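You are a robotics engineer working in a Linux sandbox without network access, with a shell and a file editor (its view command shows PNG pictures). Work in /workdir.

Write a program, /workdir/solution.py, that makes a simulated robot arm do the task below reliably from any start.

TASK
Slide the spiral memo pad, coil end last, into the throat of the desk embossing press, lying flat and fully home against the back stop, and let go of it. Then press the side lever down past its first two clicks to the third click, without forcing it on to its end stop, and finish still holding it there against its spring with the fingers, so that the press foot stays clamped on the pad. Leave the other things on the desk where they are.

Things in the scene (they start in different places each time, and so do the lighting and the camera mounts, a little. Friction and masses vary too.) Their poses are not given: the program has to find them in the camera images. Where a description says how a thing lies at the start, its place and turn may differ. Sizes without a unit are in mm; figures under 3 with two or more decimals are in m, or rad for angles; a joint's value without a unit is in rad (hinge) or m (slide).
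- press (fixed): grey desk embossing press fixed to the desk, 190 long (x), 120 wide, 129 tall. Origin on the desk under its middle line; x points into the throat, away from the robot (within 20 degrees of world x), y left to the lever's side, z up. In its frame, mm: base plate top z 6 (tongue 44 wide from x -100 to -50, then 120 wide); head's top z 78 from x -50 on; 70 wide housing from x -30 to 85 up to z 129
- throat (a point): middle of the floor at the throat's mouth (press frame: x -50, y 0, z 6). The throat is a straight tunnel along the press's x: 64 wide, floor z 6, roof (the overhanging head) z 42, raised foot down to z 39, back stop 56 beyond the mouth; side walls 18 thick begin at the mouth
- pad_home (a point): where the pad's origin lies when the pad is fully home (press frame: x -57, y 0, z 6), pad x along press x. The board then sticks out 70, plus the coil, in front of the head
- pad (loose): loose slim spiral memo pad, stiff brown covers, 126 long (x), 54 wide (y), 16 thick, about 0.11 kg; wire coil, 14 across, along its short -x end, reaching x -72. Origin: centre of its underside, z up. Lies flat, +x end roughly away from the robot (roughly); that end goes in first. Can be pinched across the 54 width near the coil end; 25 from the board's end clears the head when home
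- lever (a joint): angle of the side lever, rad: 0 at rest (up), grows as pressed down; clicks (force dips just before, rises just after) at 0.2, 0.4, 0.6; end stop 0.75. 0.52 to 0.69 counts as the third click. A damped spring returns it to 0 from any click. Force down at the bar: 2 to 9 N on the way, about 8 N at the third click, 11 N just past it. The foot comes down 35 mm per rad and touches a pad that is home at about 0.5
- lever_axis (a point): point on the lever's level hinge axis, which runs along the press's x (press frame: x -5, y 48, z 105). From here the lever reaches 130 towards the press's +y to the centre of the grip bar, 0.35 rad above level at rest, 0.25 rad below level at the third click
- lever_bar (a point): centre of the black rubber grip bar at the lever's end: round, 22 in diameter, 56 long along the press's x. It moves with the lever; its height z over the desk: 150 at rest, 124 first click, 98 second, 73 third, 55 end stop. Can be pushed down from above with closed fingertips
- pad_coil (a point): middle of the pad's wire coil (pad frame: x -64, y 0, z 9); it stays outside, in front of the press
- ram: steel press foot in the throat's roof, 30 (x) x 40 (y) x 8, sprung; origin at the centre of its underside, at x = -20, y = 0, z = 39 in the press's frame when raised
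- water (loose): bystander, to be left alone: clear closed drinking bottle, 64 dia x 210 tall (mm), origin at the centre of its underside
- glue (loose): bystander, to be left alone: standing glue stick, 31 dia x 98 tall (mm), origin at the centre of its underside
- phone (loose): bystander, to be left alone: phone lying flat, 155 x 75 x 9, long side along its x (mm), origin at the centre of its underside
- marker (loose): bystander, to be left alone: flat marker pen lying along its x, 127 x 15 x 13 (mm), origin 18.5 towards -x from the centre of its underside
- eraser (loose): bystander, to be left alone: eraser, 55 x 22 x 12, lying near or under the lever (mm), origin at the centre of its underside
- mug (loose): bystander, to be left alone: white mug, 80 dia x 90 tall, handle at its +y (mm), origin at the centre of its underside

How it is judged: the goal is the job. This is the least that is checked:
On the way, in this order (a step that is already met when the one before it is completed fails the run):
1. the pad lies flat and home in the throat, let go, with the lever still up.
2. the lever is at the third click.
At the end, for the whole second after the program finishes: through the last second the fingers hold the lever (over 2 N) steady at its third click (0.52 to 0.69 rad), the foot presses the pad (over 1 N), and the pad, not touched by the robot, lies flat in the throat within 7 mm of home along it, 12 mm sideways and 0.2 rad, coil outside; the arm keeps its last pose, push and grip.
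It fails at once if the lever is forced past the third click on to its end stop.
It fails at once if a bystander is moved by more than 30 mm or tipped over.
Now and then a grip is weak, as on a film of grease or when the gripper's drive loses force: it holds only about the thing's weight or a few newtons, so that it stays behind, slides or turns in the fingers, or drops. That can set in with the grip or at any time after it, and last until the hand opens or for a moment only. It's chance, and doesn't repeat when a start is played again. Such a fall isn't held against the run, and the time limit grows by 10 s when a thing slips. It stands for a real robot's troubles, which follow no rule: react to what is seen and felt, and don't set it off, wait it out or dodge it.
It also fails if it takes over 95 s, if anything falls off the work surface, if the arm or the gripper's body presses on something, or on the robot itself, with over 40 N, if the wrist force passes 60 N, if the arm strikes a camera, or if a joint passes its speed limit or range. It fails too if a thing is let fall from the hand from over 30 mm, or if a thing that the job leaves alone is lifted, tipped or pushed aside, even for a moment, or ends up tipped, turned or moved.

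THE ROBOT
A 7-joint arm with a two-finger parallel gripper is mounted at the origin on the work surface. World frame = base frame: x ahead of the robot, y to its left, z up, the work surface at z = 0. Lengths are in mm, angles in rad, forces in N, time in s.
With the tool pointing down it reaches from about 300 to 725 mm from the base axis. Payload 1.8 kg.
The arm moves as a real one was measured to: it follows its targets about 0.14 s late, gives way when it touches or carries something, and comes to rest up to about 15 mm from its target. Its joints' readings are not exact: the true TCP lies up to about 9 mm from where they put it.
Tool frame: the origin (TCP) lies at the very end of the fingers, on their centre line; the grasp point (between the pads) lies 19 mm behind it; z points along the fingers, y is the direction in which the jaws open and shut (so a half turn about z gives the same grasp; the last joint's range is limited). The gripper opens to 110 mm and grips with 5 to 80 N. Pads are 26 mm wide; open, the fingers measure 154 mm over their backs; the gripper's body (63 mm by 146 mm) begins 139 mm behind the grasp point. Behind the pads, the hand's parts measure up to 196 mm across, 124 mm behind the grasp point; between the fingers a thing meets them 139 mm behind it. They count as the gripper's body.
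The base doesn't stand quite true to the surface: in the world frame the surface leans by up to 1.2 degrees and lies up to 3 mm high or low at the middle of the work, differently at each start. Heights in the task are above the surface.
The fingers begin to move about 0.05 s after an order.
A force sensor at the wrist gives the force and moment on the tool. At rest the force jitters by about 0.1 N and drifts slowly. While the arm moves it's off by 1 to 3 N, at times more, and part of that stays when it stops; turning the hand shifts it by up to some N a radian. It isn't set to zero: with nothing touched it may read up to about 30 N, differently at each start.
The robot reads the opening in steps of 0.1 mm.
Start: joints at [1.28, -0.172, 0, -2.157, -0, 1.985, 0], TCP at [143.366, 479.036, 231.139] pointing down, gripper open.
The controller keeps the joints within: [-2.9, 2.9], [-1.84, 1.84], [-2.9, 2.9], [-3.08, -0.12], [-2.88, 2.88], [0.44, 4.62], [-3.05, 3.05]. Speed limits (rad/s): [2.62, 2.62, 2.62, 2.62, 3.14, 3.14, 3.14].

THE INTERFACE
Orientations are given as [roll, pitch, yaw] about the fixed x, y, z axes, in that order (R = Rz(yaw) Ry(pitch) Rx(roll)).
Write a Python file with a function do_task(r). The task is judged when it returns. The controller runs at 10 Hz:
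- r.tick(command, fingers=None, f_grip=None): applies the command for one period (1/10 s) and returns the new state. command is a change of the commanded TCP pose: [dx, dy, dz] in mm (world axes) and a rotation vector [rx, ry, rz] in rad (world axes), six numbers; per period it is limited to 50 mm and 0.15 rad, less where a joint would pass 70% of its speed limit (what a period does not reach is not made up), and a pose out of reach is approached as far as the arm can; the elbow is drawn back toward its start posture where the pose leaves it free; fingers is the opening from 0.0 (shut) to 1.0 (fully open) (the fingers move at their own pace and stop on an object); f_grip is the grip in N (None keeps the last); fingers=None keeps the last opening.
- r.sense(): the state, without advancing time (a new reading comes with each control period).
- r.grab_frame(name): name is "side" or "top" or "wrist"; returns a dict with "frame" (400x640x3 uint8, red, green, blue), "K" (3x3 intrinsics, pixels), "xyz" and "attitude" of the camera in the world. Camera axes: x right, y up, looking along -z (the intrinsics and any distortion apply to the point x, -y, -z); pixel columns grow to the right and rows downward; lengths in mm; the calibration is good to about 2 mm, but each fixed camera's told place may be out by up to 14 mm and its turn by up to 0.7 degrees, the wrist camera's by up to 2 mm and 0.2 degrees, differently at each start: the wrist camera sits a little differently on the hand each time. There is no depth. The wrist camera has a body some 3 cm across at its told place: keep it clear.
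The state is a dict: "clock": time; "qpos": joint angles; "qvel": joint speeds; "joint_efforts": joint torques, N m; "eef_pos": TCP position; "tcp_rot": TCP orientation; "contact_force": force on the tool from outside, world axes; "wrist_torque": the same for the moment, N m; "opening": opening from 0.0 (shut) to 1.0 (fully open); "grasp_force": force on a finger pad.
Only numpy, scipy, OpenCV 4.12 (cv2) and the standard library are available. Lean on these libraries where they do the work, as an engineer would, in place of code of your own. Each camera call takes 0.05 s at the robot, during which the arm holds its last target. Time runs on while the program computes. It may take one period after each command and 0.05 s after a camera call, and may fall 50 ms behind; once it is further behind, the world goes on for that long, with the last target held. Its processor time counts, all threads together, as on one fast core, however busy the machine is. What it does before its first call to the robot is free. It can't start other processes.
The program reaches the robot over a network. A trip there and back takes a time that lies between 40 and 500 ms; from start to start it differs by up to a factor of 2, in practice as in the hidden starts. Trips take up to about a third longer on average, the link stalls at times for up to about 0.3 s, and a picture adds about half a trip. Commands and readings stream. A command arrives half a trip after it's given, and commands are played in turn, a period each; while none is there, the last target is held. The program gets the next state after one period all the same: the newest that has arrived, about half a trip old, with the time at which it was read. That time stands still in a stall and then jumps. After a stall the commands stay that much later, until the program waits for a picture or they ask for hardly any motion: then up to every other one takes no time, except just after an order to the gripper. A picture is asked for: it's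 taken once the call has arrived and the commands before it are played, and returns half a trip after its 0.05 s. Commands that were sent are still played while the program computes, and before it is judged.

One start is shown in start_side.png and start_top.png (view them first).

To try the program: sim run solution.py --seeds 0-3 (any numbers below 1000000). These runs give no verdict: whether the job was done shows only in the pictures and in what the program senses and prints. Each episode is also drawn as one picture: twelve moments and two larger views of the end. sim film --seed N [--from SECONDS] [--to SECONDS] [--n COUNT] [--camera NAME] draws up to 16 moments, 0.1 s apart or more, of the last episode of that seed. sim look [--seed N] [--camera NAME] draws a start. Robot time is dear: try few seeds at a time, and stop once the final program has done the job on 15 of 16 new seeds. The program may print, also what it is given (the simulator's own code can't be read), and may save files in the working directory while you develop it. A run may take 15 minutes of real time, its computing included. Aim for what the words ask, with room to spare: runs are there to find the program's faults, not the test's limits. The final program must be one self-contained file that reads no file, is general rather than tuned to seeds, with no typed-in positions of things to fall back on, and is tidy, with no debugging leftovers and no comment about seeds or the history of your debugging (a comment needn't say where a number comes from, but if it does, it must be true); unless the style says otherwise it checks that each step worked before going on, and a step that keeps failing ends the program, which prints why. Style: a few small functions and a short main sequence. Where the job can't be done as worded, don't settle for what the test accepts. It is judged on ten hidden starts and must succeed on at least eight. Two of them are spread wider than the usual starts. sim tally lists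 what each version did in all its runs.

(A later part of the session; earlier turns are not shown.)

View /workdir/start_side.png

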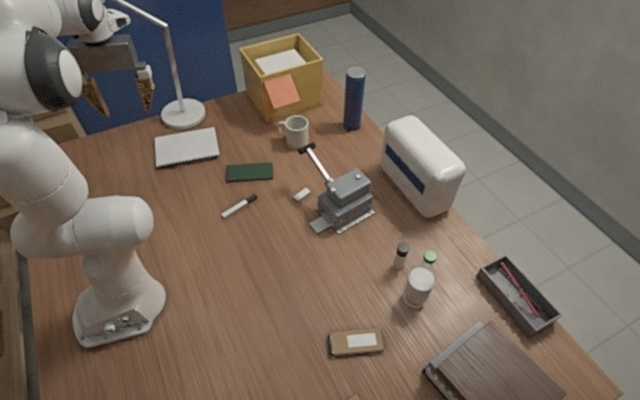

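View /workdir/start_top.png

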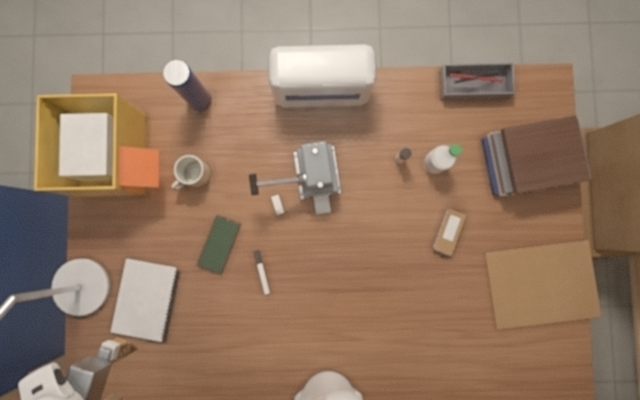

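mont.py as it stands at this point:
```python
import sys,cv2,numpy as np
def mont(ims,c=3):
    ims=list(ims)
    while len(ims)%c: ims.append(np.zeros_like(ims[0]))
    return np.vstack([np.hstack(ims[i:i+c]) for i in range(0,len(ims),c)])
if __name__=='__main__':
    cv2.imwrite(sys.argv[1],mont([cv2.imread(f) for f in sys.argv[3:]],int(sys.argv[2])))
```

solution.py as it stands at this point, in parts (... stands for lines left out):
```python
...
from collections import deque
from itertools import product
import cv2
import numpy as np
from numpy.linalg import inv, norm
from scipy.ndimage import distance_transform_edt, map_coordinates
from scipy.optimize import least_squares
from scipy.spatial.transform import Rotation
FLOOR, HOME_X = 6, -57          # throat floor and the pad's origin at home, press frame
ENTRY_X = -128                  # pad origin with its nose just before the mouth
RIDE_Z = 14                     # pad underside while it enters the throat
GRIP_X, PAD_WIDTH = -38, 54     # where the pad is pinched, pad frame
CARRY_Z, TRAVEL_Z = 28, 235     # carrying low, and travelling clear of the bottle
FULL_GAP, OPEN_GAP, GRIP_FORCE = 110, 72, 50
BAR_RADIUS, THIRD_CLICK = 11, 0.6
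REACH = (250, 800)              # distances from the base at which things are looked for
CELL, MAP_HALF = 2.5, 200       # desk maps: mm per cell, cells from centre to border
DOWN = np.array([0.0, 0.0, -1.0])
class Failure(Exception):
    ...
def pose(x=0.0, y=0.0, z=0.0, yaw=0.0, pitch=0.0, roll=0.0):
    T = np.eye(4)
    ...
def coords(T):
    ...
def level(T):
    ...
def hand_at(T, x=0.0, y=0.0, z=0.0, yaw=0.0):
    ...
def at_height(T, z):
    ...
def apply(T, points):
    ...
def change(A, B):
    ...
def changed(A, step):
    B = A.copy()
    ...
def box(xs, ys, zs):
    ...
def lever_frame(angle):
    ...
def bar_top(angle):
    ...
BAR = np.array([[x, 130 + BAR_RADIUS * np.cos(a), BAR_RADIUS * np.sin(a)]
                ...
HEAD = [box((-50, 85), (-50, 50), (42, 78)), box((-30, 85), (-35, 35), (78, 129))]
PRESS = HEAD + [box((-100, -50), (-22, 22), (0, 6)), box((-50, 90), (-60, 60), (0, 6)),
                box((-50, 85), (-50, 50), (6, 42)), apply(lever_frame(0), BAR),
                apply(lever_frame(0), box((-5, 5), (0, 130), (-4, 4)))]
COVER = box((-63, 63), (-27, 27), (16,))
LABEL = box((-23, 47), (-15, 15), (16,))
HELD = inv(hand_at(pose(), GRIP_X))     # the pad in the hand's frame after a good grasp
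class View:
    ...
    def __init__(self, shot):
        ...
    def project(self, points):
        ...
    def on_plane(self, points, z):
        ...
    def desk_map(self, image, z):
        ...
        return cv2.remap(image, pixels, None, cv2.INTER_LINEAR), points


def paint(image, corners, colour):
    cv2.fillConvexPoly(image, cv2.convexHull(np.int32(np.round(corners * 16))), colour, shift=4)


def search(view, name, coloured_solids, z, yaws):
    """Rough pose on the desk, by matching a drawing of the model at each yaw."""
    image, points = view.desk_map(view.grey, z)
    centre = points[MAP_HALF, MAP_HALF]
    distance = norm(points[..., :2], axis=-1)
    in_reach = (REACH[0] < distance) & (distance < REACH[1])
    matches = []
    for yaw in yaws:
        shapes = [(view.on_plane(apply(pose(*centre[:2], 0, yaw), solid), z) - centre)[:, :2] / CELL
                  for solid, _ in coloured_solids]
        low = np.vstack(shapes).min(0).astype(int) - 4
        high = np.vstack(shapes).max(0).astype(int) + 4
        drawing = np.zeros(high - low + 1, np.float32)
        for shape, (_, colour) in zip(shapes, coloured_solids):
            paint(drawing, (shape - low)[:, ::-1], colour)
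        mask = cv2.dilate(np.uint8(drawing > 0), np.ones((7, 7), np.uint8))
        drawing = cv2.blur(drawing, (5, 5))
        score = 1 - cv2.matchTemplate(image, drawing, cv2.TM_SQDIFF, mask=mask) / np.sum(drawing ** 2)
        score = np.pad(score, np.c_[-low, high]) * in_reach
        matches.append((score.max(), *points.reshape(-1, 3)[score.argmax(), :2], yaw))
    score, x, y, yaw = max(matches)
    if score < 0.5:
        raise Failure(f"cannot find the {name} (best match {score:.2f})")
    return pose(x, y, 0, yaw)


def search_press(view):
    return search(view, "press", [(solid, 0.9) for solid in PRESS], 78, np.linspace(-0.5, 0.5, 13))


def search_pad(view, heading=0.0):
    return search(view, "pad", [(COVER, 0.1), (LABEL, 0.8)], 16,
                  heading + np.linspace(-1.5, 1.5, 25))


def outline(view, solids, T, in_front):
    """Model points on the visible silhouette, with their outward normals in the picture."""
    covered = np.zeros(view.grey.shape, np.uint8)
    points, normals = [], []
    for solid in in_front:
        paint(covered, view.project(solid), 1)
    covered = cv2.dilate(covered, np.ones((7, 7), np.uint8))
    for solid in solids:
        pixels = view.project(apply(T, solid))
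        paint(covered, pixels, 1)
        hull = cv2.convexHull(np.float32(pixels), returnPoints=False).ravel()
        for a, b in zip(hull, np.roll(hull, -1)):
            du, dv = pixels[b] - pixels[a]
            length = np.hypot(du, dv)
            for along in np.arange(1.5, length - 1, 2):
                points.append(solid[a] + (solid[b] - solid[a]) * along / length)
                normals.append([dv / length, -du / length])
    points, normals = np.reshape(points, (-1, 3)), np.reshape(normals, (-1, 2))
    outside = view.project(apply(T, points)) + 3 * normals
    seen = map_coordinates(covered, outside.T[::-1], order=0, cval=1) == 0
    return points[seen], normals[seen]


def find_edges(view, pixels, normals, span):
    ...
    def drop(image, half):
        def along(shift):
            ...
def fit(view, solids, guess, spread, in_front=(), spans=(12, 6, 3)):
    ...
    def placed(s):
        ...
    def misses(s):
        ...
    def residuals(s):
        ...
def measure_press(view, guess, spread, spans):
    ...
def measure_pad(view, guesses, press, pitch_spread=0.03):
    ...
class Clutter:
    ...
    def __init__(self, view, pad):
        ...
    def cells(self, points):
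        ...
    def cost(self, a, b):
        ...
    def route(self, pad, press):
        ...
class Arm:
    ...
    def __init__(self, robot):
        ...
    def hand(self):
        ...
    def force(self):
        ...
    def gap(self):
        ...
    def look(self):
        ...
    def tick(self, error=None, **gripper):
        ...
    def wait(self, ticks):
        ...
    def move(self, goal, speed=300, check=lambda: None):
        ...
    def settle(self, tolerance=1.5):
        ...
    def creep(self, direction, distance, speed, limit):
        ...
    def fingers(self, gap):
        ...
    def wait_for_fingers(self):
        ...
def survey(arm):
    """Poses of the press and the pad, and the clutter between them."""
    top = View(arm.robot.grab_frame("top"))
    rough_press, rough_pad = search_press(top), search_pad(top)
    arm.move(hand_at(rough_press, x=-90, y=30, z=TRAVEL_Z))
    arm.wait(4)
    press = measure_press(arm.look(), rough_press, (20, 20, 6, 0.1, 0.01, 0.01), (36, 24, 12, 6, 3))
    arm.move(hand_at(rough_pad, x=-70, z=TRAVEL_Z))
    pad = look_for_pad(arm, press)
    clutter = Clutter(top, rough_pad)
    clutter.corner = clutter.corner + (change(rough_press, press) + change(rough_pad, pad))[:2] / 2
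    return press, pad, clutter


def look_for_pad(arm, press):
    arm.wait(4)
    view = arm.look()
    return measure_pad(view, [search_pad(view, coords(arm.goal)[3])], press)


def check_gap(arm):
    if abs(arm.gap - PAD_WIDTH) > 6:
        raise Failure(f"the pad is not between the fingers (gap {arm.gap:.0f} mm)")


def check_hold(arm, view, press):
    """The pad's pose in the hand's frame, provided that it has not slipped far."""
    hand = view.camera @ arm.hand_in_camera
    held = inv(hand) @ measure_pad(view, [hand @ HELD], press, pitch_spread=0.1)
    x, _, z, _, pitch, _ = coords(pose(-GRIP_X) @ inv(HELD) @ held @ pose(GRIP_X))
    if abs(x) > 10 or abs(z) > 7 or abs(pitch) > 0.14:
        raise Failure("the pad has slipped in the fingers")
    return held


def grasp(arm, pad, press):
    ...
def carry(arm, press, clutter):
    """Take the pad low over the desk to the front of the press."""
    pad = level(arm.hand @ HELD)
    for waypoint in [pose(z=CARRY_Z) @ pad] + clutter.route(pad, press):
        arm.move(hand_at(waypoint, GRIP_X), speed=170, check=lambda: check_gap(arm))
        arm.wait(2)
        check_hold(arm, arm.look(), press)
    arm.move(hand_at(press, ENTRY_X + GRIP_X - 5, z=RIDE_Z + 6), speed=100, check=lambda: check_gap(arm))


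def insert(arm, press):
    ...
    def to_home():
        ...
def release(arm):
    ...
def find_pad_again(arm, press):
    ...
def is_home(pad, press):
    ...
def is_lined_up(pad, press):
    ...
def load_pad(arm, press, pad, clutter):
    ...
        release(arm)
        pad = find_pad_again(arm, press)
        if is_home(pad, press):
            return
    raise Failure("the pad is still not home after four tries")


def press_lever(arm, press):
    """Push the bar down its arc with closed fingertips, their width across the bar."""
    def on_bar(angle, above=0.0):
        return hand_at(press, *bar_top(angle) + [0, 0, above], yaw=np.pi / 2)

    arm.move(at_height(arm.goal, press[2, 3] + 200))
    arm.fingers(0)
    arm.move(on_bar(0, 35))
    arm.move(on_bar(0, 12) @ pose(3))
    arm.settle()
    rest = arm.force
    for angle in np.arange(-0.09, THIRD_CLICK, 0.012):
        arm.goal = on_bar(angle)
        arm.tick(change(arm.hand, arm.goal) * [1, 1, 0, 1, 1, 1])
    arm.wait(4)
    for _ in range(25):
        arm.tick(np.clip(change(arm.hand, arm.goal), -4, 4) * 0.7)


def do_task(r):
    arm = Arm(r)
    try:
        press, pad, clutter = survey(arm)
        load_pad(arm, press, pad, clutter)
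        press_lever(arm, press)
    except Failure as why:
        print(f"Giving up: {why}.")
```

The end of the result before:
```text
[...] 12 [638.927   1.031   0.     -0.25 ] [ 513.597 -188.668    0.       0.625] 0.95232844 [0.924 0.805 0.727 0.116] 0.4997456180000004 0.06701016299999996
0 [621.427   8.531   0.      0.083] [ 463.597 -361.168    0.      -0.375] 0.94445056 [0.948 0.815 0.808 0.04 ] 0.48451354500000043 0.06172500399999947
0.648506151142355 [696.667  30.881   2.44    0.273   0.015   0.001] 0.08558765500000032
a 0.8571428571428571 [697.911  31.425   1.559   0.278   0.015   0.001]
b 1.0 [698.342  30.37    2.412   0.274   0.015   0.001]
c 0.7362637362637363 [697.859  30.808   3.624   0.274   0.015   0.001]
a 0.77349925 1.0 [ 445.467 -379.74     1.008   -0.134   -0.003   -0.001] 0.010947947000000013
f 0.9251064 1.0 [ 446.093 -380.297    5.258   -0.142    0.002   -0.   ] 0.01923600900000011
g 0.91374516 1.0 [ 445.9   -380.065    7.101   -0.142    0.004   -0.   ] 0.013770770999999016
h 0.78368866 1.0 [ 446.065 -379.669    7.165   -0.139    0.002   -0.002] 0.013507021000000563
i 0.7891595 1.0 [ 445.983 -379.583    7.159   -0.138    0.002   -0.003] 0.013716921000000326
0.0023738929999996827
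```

```bash
cd /workdir; python3 - <<'E'
s=open('solution.py').read()
s=s.replace("def search(view, name, coloured_solids, z, yaws):","def search(view, name, coloured_solids, z, yaws, trust=lambda points: 1):")
s=s.replace("in_reach = (REACH[0] < distance) & (distance < REACH[1])","weight = trust(points) * ((REACH[0] < distance) & (distance < REACH[1]))").replace("* in_reach","* weight").replace("score < 0.5","score < 0.4")
a=s.index("def search_pad");b=s.index("def outline")
s=s[:a]+'''def search_pad(view, press, heading=0.0):
    """Matches on the lever's side count for less: the eraser lies there and resembles the label."""
    return search(view, "pad", [(COVER, 0.1), (LABEL, 0.8)], 16, heading + np.linspace(-1.5, 1.5, 25),
                  trust=lambda points: np.where(apply(inv(press), points)[..., 1] > 90, 0.75, 1))


'''+s[b:]
s=s.replace("rough_press, rough_pad = search_press(top), search_pad(top)","rough_press = search_press(top)\n    rough_pad = search_pad(top, rough_press)").replace("search_pad(view, coords","search_pad(view, press, coords")
open('solution.py','w').write(s)
E
cat > hooks.py <<'E'

import pickle, traceback
np.set_printoptions(suppress=True, linewidth=200, precision=3)
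_task = do_task
class _R:
    def __init__(s, r): s.r=r; s.L=[]; s.F=[]; s.E=[]; s.t=0
    def sense(s): return s.r.sense()
    def tick(s, c, **k):
        st=s.r.tick(c, **k); s.L.append((np.array(c), st)); s.t=st['clock']; return st
    def grab_frame(s, n):
        f=s.r.grab_frame(n); s.F.append((n, s.t, f)); return f
def do_task(r):
    R=_R(r); G=globals(); old=dict(G); oldA=dict(vars(Arm))
    def wrap(n, f):
        def g(*a, **k):
            t=R.t; o=f(*a, **k); R.E.append((n,t,R.t))
            if n=='fit':
                if len(a[1])>1 or o[0]>.8 or a[3][4]>.05: print(f'{t:.1f} fit','press' if len(a[1])>1 else 'pad',f'{o[0]:.2f}', coords(o[1])[:3].round(1),coords(o[1])[3:])
            elif n=='check_hold': print('   held', coords(pose(-GRIP_X)@inv(HELD)@o@pose(GRIP_X)))
            elif n=='is_home': print('   HOME?', o, coords(inv(a[1])@a[0]))
            elif n=='settle': print(f'{t:.1f} settle {R.t-t:.1f}s', change(a[0].hand,a[0].goal)[:3].round(1))
            elif n=='creep': print(f'{t:.1f} creep {R.t-t:.1f}s', o, a[0].hand[:3,3].round(1))
            return o
        return g
    for n in ('fit','check_hold','is_home','press_lever','insert','grasp'): G[n]=wrap(n,G[n])
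    for n in ('settle','creep'): setattr(Arm,n,wrap(n,oldA[n]))
    try: _task(R)
    except Exception: print(traceback.format_exc())
    G.update(old)
    for n in ('settle','creep'): setattr(Arm,n,oldA[n])
    for n in ('wrist','side','top'): R.grab_frame(n)
    tag='%d'%(R.F[1][2]['xyz'][0]*1000); print('log',tag)
    pickle.dump((R.L,R.F,R.E), open(f'/workdir/d/r{tag}.pkl','wb'))
E
cat solution.py hooks.py > dev.py; sim run dev.py --seeds 1
```

```text
seed 1: ran (48.22 s, 0.8 s of it while the program computed)
  peaks (forces smoothed over 0.04 s; joint_speed as a share of its limit): {'wrist_N': 9.45, 'joint_speed': 0.29}
  printed:
    3.8 fit press 0.73 [695.8  32.2   1.4] [0.271 0.012 0.008]
    6.3 fit pad 1.00 [ 446.5 -380.4    3.3] [-0.14  -0.005 -0.   ]
    7.5 settle 0.9s [1.5 0.  1.2]
    9.2 settle 0.5s [0.7 1.  1.9]
    9.8 fit pad 1.00 [ 445.8 -379.9    7.5] [-0.141  0.005 -0.   ]
    10.4 settle 1.4s [-0.3 -0.9  0.5]
    11.8 creep 1.8s True [ 405.5 -372.     7.2]
    14.9 fit pad 1.00 [ 456.4 -387.    36.8] [-0.144 -0.001 -0.004]
       held [ 1.894  0.963 -0.637 -0.003  0.005 -0.   ]
    15.8 fit pad 1.00 [ 455.9 -386.7   38.3] [-0.144  0.001 -0.003]
       held [ 1.869  0.954 -0.678 -0.003  0.005 -0.   ]
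    18.6 fit pad 1.00 [491.4 -30.7  29.6] [0.271 0.027 0.008]
       held [ 1.862  0.863 -0.623 -0.002  0.008 -0.   ]
    20.1 settle 1.0s [ 1.5  0.3 -2. ]
    21.1 fit pad 1.00 [568.4   0.1  22.9] [0.27  0.006 0.   ]
       held [ 1.87   0.882 -0.783 -0.002  0.004 -0.   ]
    21.1 fit press 0.50 [698.2  30.8  -0.3] [0.276 0.013 0.006]
    21.9 settle 1.9s [-0.8  0.7  1. ]
    23.8 creep 1.9s False [586.8  -1.7  16.7]
    25.7 creep 0.6s True [590.4  -2.6  11.9]
    26.7 creep 3.1s True [604.    1.9  12.7]
    32.1 fit pad 1.00 [641.9  13.3   9.4] [0.277 0.014 0.006]
       HOME? True [-59.147  -1.515   8.921   0.001   0.001  -0.   ]
    35.7 settle 1.3s [-0.1  0.4 -0.4]
    log 471895
seed 1 drawn, picture: /workdir/pics/film_3_1.png
1 run
```

View /workdir/pics/film_3_1.png

```bash
cd /workdir; cat > lib.py <<'E'
import pickle,time,sys,glob
from solution import *
from mont import mont
np.set_printoptions(suppress=True,linewidth=200,precision=3)
def show(f,sol,T,k=3,front=()):
    v=View(f);im=cv2.resize(f['frame'][...,::-1],None,fx=k,fy=k,interpolation=cv2.INTER_CUBIC)
    p,n=outline(v,sol,T,front);q=v.project(apply(T,p));e,c=find_edges(v,q,n,3)
    for a in q: cv2.circle(im,tuple(np.int32((a+.5)*k)),1,(0,255,0),-1)
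    for a in e[c]: cv2.circle(im,tuple(np.int32((a+.5)*k)),1,(255,0,0),-1)
    return im
def load(t): return pickle.load(open(f'd/r{t}.pkl','rb'))
E
cat > t3.py <<'E'
from lib import *
L,F,E=load(471895)
print([(n,round(t,1)) for n,t,f in F])
a=show(F[2][2],PRESS,pose(695.8,32.2,1.4,.271,.012,.008),5)[:950,700:2300]
b=show(F[8][2],PRESS,pose(698.2,30.8,-.3,.276,.013,.006),5)[:700,800:2400]
cv2.imwrite('m.png',np.vstack([a,b,np.hstack([F[9][2]['frame'],F[10][2]['frame'],F[11][2]['frame'][:,160:480]])[...,::-1]]))
for c,s in L:
    if 23<s['clock']<31 or s['clock']>36.5: print('%.1f'%s['clock'],s['eef_pos'].round(1),s['contact_force'].round(1),s['wrist_torque'].round(2))
E
python3 t3.py
```

View /workdir/m.png

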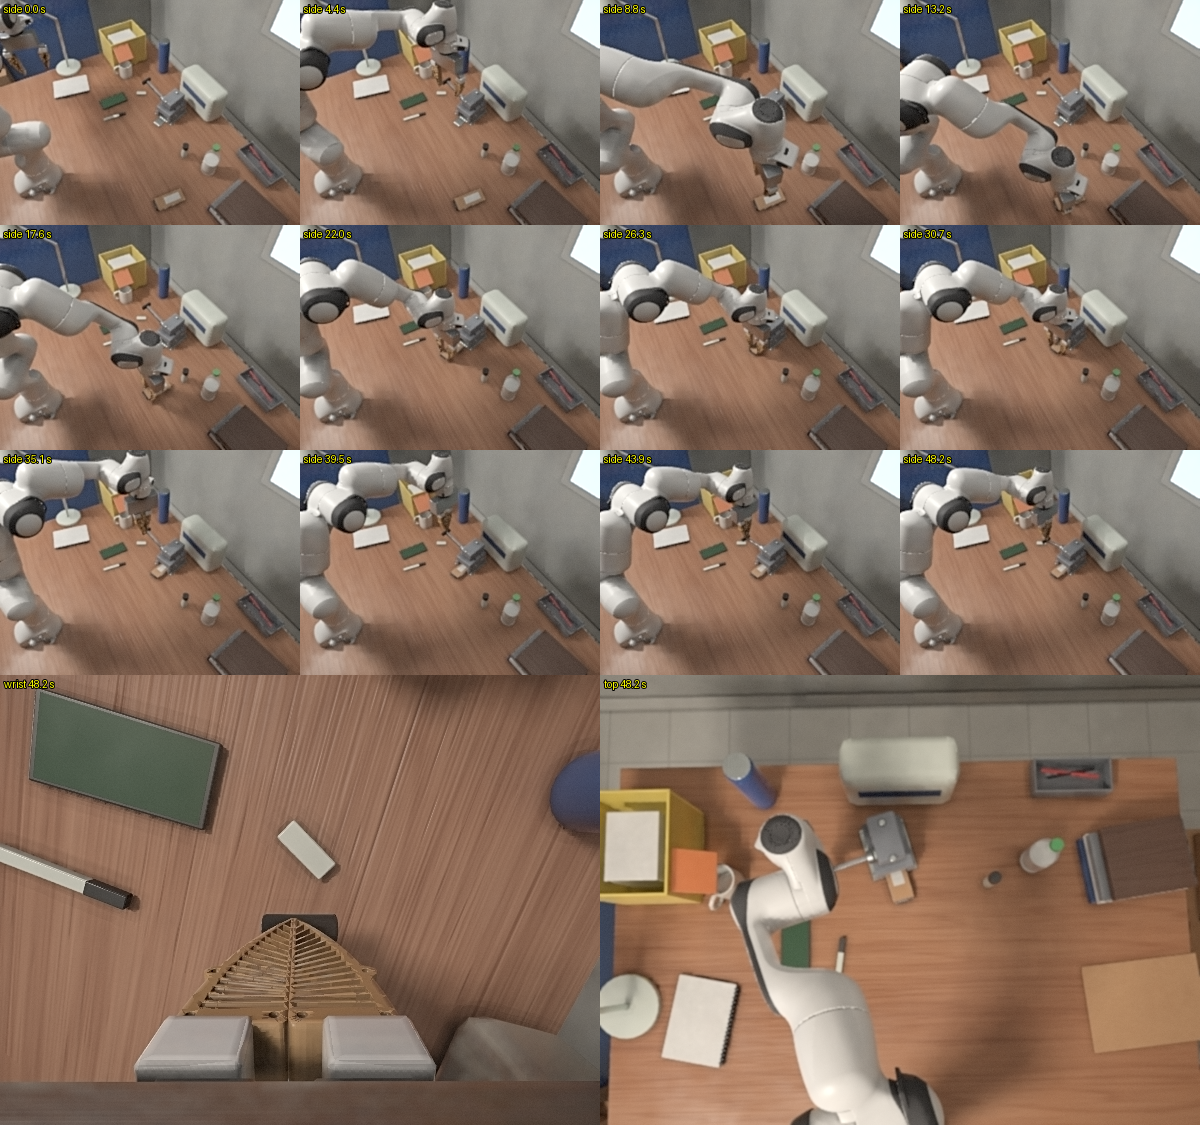

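```text
[('wrist', 0), ('top', 0), ('wrist', 3.8), ('wrist', 6.3), ('wrist', 9.8), ('wrist', 14.9), ('wrist', 15.8), ('wrist', 18.6), ('wrist', 21.1), ('wrist', 32.1), ('wrist', 45.7), ('side', 45.7), ('top', 45.7)]
23.0 [538.1 -17.4  15.9] [-0.1 -4.4 -3. ] [ 0.    0.01 -0.07]
23.1 [538.  -17.9  15.9] [-0.1 -4.2 -3.4] [-0.   -0.   -0.08]
23.2 [538.  -18.3  15.9] [ 0.3 -4.4 -3.2] [ 0.01  0.   -0.07]
23.3 [538.  -18.5  15.8] [-0.3 -4.3 -3.2] [ 0.01  0.01 -0.08]
23.4 [538.  -18.7  15.8] [-0.  -4.2 -3.1] [ 0.    0.01 -0.07]
23.5 [538.  -18.4  15.8] [ 0.1 -4.4 -3.2] [-0.   -0.   -0.07]
23.6 [538.  -17.8  15.8] [ 0.  -4.7 -3. ] [-0.    0.   -0.07]
23.7 [538.  -17.1  15.8] [-0.4 -4.5 -3.5] [-0.    0.01 -0.07]
23.8 [538.  -16.4  15.8] [ 0.6 -4.8 -3.2] [-0.01  0.   -0.07]
23.9 [538.  -15.9  15.8] [ 0.1 -4.6 -3.2] [-0.01  0.01 -0.08]
24.0 [538.  -15.6  15.8] [ 0.2 -4.2 -3.3] [-0.02  0.01 -0.08]
24.1 [538.  -15.5  15.8] [ 0.  -4.6 -3.5] [-0.03  0.02 -0.08]
24.2 [538.7 -15.3  16.4] [-0.4 -4.4 -3.3] [-0.03  0.05 -0.07]
24.3 [540.4 -14.5  18. ] [ 0.2 -5.2 -3.2] [-0.03  0.04 -0.08]
24.4 [543.  -13.5  19.9] [ 0.3 -4.9 -3.4] [-0.02  0.03 -0.07]
24.5 [546.2 -12.4  21.2] [ 0.5 -4.4 -3.8] [-0.02  0.03 -0.07]
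24.6 [549.2 -11.5  21.6] [-0.2 -4.3 -3.7] [-0.02  0.01 -0.08]
24.7 [552.4 -10.6  21.2] [-0.  -4.  -3.2] [-0.02  0.02 -0.08]
24.8 [556.   -9.8  19.8] [-0.2 -4.1 -3.3] [-0.03  0.02 -0.07]
24.9 [559.3  -9.2  18. ] [-0.  -4.4 -3.3] [-0.03  0.03 -0.08]
25.0 [562.7  -8.6  16.2] [ 0.5 -4.6 -3.2] [-0.03  0.01 -0.08]
25.1 [566.1  -8.   14.8] [ 0.4 -4.4 -3.2] [-0.03  0.01 -0.08]
25.2 [569.6  -7.2  14. ] [-0.2 -4.6 -3.2] [-0.03  0.   -0.07]
25.3 [573.2  -6.3  13.9] [ 0.3 -4.5 -2.9] [-0.03  0.   -0.07]
25.4 [576.7  -5.3  14.4] [-0.6 -4.3 -2.8] [-0.03  0.   -0.07]
25.5 [580.1  -4.2  15.2] [-0.  -4.7 -3.8] [-0.03  0.01 -0.07]
25.6 [583.5  -2.9  16. ] [ 0.3 -4.7 -3.5] [-0.03  0.01 -0.07]
25.7 [586.8  -1.7  16.7] [ 0.2 -5.1 -3.5] [-0.03  0.01 -0.08]
25.8 [590.   -0.5  17.1] [ 0.1 -4.5 -2.8] [-0.02  0.01 -0.07]
25.9 [593.3   0.6  17.1] [ 0.4 -4.1 -2.9] [-0.03  0.01 -0.08]
26.0 [595.9   1.3  16.6] [ 1.5 -4.  -2.8] [ 0.03 -0.24 -0.08]
26.1 [594.3   0.4  15.1] [ 0.1 -4.5 -3.3] [ 0.01  0.   -0.08]
26.2 [591.2  -1.8  13. ] [ 0.7 -4.4 -2.4] [ 0.08 -0.19 -0.06]
26.3 [590.4  -2.6  11.9] [ 0.5 -3.5 -0.2] [ 0.37 -0.24  0.01]
26.4 [590.3  -2.7  11. ] [-1.  -4.1  4.4] [ 0.35 -0.01 -0.  ]
26.5 [590.3  -2.6  11. ] [-0.6 -4.   3. ] [0.35 0.06 0.02]
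26.6 [590.3  -2.6  11.1] [ 0.  -4.   0.9] [ 0.3  -0.2  -0.01]
26.7 [590.4  -2.6  11.4] [-0.  -4.  -0.6] [ 0.27 -0.21 -0.03]
26.8 [590.4  -2.6  11.5] [ 0.4 -4.1 -1. ] [ 0.26 -0.34 -0.06]
26.9 [590.4  -2.5  11.5] [ 0.4 -3.9 -0.4] [ 0.29 -0.32 -0.04]
27.0 [590.4  -2.5  11.5] [ 0.5 -4.2 -1. ] [ 0.18 -0.29 -0.07]
27.1 [590.4  -2.5  11.5] [ 0.2 -4.9 -0.8] [ 0.04 -0.27 -0.1 ]
27.2 [590.4  -2.5  11.5] [ 0.2 -5.1 -0.9] [-0.07 -0.21 -0.11]
27.3 [590.4  -2.4  11.5] [ 0.2 -5.2 -1. ] [-0.16 -0.2  -0.13]
27.4 [590.4  -2.4  11.5] [ 0.2 -5.4 -0.7] [-0.21 -0.21 -0.15]
27.5 [590.4  -2.3  11.5] [-0.2 -5.6 -0.7] [-0.21 -0.15 -0.14]
27.6 [590.6  -1.7  11.7] [-0.1 -5.3 -1. ] [-0.18 -0.06 -0.13]
27.7 [591.1  -0.8  12. ] [-0.1 -4.9 -1.8] [-0.13 -0.05 -0.11]
27.8 [591.7   0.4  12.4] [-0.5 -4.7 -1.9] [-0.08 -0.03 -0.09]
27.9 [592.2   1.6  12.7] [-0.2 -4.6 -2.8] [-0.02  0.   -0.08]
28.0 [592.7   2.6  13.1] [ 0.1 -4.1 -3.3] [-0.01  0.03 -0.08]
28.1 [593.3   3.2  13.8] [ 0.2 -4.4 -3.2] [ 0.    0.03 -0.07]
28.2 [594.    3.2  14.8] [ 0.3 -4.3 -2.9] [-0.    0.04 -0.08]
28.3 [595.2   2.8  15.8] [ 0.2 -4.8 -3.1] [-0.01  0.03 -0.08]
28.4 [596.7   2.3  16.3] [-0.3 -5.  -3.1] [-0.02  0.02 -0.07]
28.5 [598.4   1.7  16.1] [ 0.2 -4.7 -2.6] [-0.02  0.02 -0.08]
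28.6 [600.2   1.4  15.4] [-0.2 -4.8 -3.5] [-0.02  0.01 -0.07]
28.7 [601.8   1.4  14.2] [-0.6 -4.5 -3. ] [-0.02  0.01 -0.07]
28.8 [603.4   1.6  12.9] [-0.1 -4.3 -3.2] [-0.02  0.02 -0.07]
28.9 [603.9   1.8  11.9] [-2.  -4.9 -1.1] [-0.1   0.44 -0.08]
29.0 [603.8   1.8  12.3] [-2.  -5.  -1.2] [-0.2   0.58 -0.11]
29.1 [603.8   1.8  13. ] [-2.3 -5.  -1.9] [-0.3   0.67 -0.12]
29.2 [603.9   1.8  13.1] [-3.3 -5.2 -1.8] [-0.37  0.83 -0.13]
29.3 [603.9   1.8  13.1] [-3.9 -6.  -1.6] [-0.44  1.04 -0.14]
29.4 [603.9   1.9  13. ] [-4.4 -5.9 -0.9] [-0.5   1.22 -0.15]
29.5 [603.9   1.9  12.9] [-4.7 -6.1 -0.7] [-0.56  1.29 -0.16]
29.6 [604.    1.9  12.8] [-5.1 -6.3 -0.5] [-0.62  1.45 -0.17]
29.7 [604.    1.9  12.7] [-5.4 -6.4 -0.2] [-0.66  1.58 -0.18]
29.8 [604.    1.9  12.7] [-5.9 -6.8 -0.2] [-0.72  1.72 -0.18]
29.9 [604.1   1.9  12.7] [-6.4 -7.  -0. ] [-0.78  1.84 -0.18]
30.0 [604.1   1.9  12.6] [-6.8 -7.2  0. ] [-0.83  1.98 -0.21]
30.1 [604.7   2.2  12.5] [-0.3 -4.1 -2.2] [-0.03  0.13 -0.07]
30.2 [608.7   3.   11. ] [ 0.7 -4.5 -1.6] [ 0.01 -0.14 -0.08]
30.3 [606.5   3.    7.8] [ 0.3 -4.4 -2.3] [-0.01  0.01 -0.08]
30.4 [604.    2.9   5.9] [ 0.6 -4.6 -2.5] [-0.01  0.02 -0.08]
30.5 [603.1   2.8   5.7] [ 0.1 -4.5 -2.1] [-0.    0.01 -0.07]
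30.6 [603.2   2.8   6.4] [ 0.3 -4.5 -1.7] [-0.01 -0.01 -0.07]
30.7 [603.6   2.8   7.1] [-0.  -4.3 -2. ] [-0.01 -0.01 -0.07]
30.8 [603.9   2.8   7.5] [ 0.1 -4.4 -2.3] [-0.01 -0.01 -0.07]
30.9 [604.5   2.7   8.8] [ 0.3 -4.7 -2.9] [-0.01  0.02 -0.08]
36.5 [639.8 199.2 174. ] [ 0.6 -3.8 -2. ] [-0.14  0.04 -0.02]
36.6 [641.6 197.8 174.4] [ 0.2 -3.9 -1.9] [-0.14  0.   -0.02]
36.7 [643.4 196.8 175.1] [ 0.8 -3.8 -1.9] [-0.13 -0.02 -0.02]
36.8 [645.1 196.5 175.6] [ 0.5 -4.5 -2.3] [-0.12 -0.03 -0.01]
36.9 [646.3 196.5 175.7] [ 0.9 -4.2 -1.9] [-0.11 -0.04 -0.02]
37.0 [647.2 196.5 175.7] [ 0.7 -4.3 -1.8] [-0.11 -0.03 -0.01]
37.1 [647.9 196.7 175.4] [ 0.9 -4.  -2.1] [-0.1  -0.04 -0.01]
37.2 [648.5 196.8 175.1] [ 0.7 -4.1 -1.8] [-0.09 -0.05 -0.01]
37.3 [649.2 196.2 174.6] [ 0.5 -2.7 -1.9] [ 0.02 -0.03 -0.01]
37.4 [650.5 191.8 174. ] [ 1.2 -3.2 -0.8] [-0.06 -0.05 -0.02]
37.5 [652.1 185.9 173.3] [ 1.6 -4.3 -1.9] [-0.13 -0.07 -0.01]
37.6 [652.9 182.4 172.6] [ 1.3 -3.9 -1.7] [-0.14 -0.06 -0.02]
37.7 [652.9 181.7 171.7] [ 1.1 -3.6 -2. ] [-0.07 -0.05 -0.02]
37.8 [652.4 182.6 170.6] [ 1.1 -4.6 -1.5] [-0.09 -0.07 -0.02]
37.9 [651.4 185.  169.6] [ 0.5 -4.2 -1.7] [-0.09 -0.06 -0.03]
38.0 [650.3 188.6 168.6] [ 0.5 -4.2 -1.8] [-0.07 -0.05 -0.02]
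38.1 [649.7 192.4 167.6] [ 1.  -4.1 -1.7] [-0.05 -0.05 -0.02]
38.2 [649.3 195.5 166.4] [ 1.7 -3.9 -2.3] [-0.05 -0.04 -0.02]
38.3 [649.  197.7 164.7] [ 1.  -4.1 -1.2] [-0.06 -0.04 -0.01]
38.4 [649.2 198.1 163.3] [ 0.2 -4.4  1.2] [-0.34  0.21 -0.01]
38.5 [649.3 198.2 162.9] [ 0.3 -4.7  1.5] [-0.33  0.32 -0.02]
38.6 [649.3 198.3 162.3] [ 0.  -4.3  1.7] [-0.29  0.37 -0.02]
38.7 [649.2 198.6 161.3] [-0.1 -4.4  2.6] [-0.27  0.39 -0.03]
38.8 [649.1 199.  160.3] [-0.2 -4.7  3. ] [-0.31  0.41 -0.02]
38.9 [649.  199.5 159.2] [-0.4 -4.4  3.4] [-0.36  0.43 -0.02]
39.0 [648.8 200.  158. ] [-0.7 -4.3  3.7] [-0.45  0.42 -0.02]
39.1 [648.7 200.4 156.9] [-0.2 -4.9  3.9] [-0.44  0.38 -0.01]
39.2 [648.5 200.8 155.7] [ 0.  -4.5  4.2] [-0.42  0.33 -0.01]
39.3 [648.3 201.3 154.4] [-0.3 -4.   3.7] [-0.34  0.27 -0.02]
39.4 [648.  201.7 152.9] [ 0.4 -4.1  3.4] [-0.24  0.19 -0.02]
39.5 [647.7 202.3 151.1] [ 0.8 -4.1  2.7] [-0.14  0.04 -0.01]
39.6 [647.2 203.  148.8] [ 1.8 -4.   1.1] [-0.01 -0.16 -0.02]
39.7 [646.7 203.7 146.3] [ 1.8 -2.7  0.3] [ 0.08 -0.33 -0.01]
39.8 [646.1 204.  143.9] [ 1.8 -2.9 -0.1] [ 0.17 -0.45 -0.01]
39.9 [645.9 204.3 142.5] [ 2.5 -3.4  0.3] [ 0.23 -0.5  -0.01]
40.0 [645.9 204.4 141.8] [ 2.8 -3.1  0.7] [ 0.28 -0.52 -0.01]
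40.1 [645.8 204.4 141.4] [ 2.5 -2.5  1. ] [ 0.35 -0.55 -0.01]
40.2 [645.8 204.4 141.1] [ 2.6 -2.1  1.3] [ 0.4  -0.58 -0.01]
40.3 [645.6 204.3 140.7] [ 2.7 -2.4  1.3] [ 0.47 -0.63 -0.01]
40.4 [645.4 204.2 140.2] [ 3.  -2.2  1.7] [ 0.51 -0.67 -0.01]
40.5 [645.3 204.2 139.7] [ 2.9 -1.9  1.9] [ 0.57 -0.73 -0.01]
40.6 [645.3 204.3 139.2] [ 3.1 -2.   2.1] [ 0.63 -0.74 -0.01]
40.7 [645.2 204.4 138.5] [ 3.1 -2.   2.3] [ 0.68 -0.73 -0.01]
40.8 [645.2 204.5 137.7] [ 3.2 -1.2  3. ] [ 0.74 -0.74 -0.01]
40.9 [645.2 204.6 136.8] [ 2.9 -1.6  3.5] [ 0.79 -0.73 -0.01]
41.0 [645.1 204.7 136.1] [ 3.2 -0.9  3.9] [ 0.84 -0.73 -0.01]
41.1 [645.1 204.8 135.3] [ 3.3 -1.   4.5] [ 0.91 -0.71 -0.01]
41.2 [645.1 204.9 134.7] [ 3.  -1.2  4.6] [ 0.97 -0.69 -0.01]
41.3 [645.1 204.9 133.9] [ 2.8 -0.5  5.4] [ 1.05 -0.65 -0.01]
41.4 [645.1 205.  133.1] [ 2.4 -0.3  5.6] [ 1.11 -0.63 -0.02]
41.5 [645.  205.1 132.2] [ 2.4 -0.3  6.1] [ 1.19 -0.59 -0.02]
41.6 [645.  205.2 131.3] [ 2.7 -0.2  5.4] [ 1.27 -0.56 -0.02]
41.7 [645.  205.3 130.3] [2.1 0.5 6.2] [ 1.36 -0.52 -0.02]
41.8 [645.  205.4 129.1] [2.3 0.5 6.1] [ 1.46 -0.48 -0.02]
41.9 [644.9 205.5 127.7] [2.2 1.1 6.2] [ 1.5  -0.45 -0.03]
42.0 [644.8 205.3 125.7] [2.4 1.1 5. ] [ 1.54 -0.45 -0.03]
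42.1 [644.1 204.  122.7] [ 1.6 -0.3  4. ] [ 1.09 -0.46 -0.03]
42.2 [642.5 200.4 118. ] [ 2.  -2.   2.6] [ 0.77 -0.35 -0.03]
42.3 [641.5 197.2 113.5] [ 2.5 -0.9  3. ] [ 1.07 -0.26 -0.05]
42.4 [641.5 196.5 111.2] [ 1.2 -0.2  3.9] [ 1.22 -0.12 -0.06]
42.5 [641.6 196.7 111. ] [ 0.9 -0.5  4.3] [ 1.1   0.07 -0.05]
42.6 [641.8 196.8 110.6] [ 0.4 -0.9  4.8] [ 1.02  0.25 -0.05]
42.7 [641.9 197.  109.5] [-0.4 -1.2  5.7] [ 0.79  0.4  -0.04]
42.8 [642.  197.1 108.3] [-0.5 -1.7  5.6] [ 0.72  0.52 -0.04]
42.9 [642.  197.1 107.3] [-0.9 -1.9  5.9] [ 0.67  0.6  -0.03]
43.0 [642.  197.1 106.4] [-0.9 -2.   6.8] [ 0.71  0.71 -0.04]
43.1 [642.  197.  105.6] [-1.4 -1.7  6.7] [ 0.73  0.72 -0.04]
43.2 [642.  197.  105.2] [-1.3 -1.4  6.8] [ 0.74  0.72 -0.04]
43.3 [642.  197.  105.1] [-1.3 -1.5  6.9] [ 0.74  0.74 -0.04]
43.4 [642.  197.  105.1] [-1.3 -1.5  6.9] [ 0.74  0.74 -0.03]
43.5 [642.1 197.  105.1] [-1.9 -1.4  7. ] [ 0.71  0.83 -0.04]
43.6 [642.1 197.1 104.8] [-1.5 -1.9  7.2] [ 0.67  0.89 -0.04]
43.7 [642.1 197.  104.3] [-1.7 -2.   6.9] [ 0.65  0.91 -0.05]
43.8 [642.1 197.  103.7] [-1.5 -1.7  6.8] [ 0.65  0.93 -0.04]
43.9 [642.2 197.  103.3] [-1.8 -2.   6.9] [ 0.64  0.93 -0.04]
44.0 [642.2 197.  103. ] [-1.7 -1.8  7.1] [ 0.65  0.95 -0.04]
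44.1 [642.2 197.  102.7] [-2.  -2.   6.7] [ 0.62  0.98 -0.05]
44.2 [642.2 197.  102.3] [-2.2 -2.1  6.8] [ 0.6   1.02 -0.04]
44.3 [642.2 197.  101.7] [-2.2 -2.1  6.5] [ 0.57  1.04 -0.04]
44.4 [642.3 196.9 100.5] [-2.  -2.   6.2] [ 0.55  1.05 -0.04]
44.5 [642.3 196.8  99.1] [-1.6 -2.   5.4] [ 0.52  1.03 -0.05]
44.6 [642.3 196.7  97.3] [-1.8 -2.1  5.3] [ 0.48  1.04 -0.05]
44.7 [642.4 196.5  95.5] [-1.9 -2.4  4.4] [ 0.43  1.02 -0.04]
44.8 [642.5 196.3  93.5] [-1.9 -2.7  3.7] [ 0.39  1.05 -0.05]
44.9 [642.6 196.2  91.9] [-2.4 -2.8  3.6] [ 0.35  1.11 -0.05]
45.0 [642.6 196.   90.7] [-2.4 -2.9  4.2] [ 0.29  1.2  -0.05]
45.1 [642.7 196.   90.5] [-2.7 -2.9  4.8] [ 0.25  1.28 -0.06]
45.2 [642.7 196.1  90.4] [-3.1 -3.1  4.9] [ 0.18  1.34 -0.06]
45.3 [642.7 196.1  90.1] [-3.4 -3.2  4.9] [ 0.13  1.4  -0.06]
45.4 [642.8 196.   89.8] [-3.5 -3.6  5.3] [ 0.08  1.44 -0.06]
45.5 [642.8 196.   89.5] [-3.3 -3.7  5.2] [ 0.04  1.5  -0.06]
45.6 [642.8 196.   89.3] [-3.4 -3.7  5.2] [-0.01  1.56 -0.06]
45.7 [642.8 196.   89.1] [-3.7 -4.2  5.3] [-0.06  1.61 -0.06]
```

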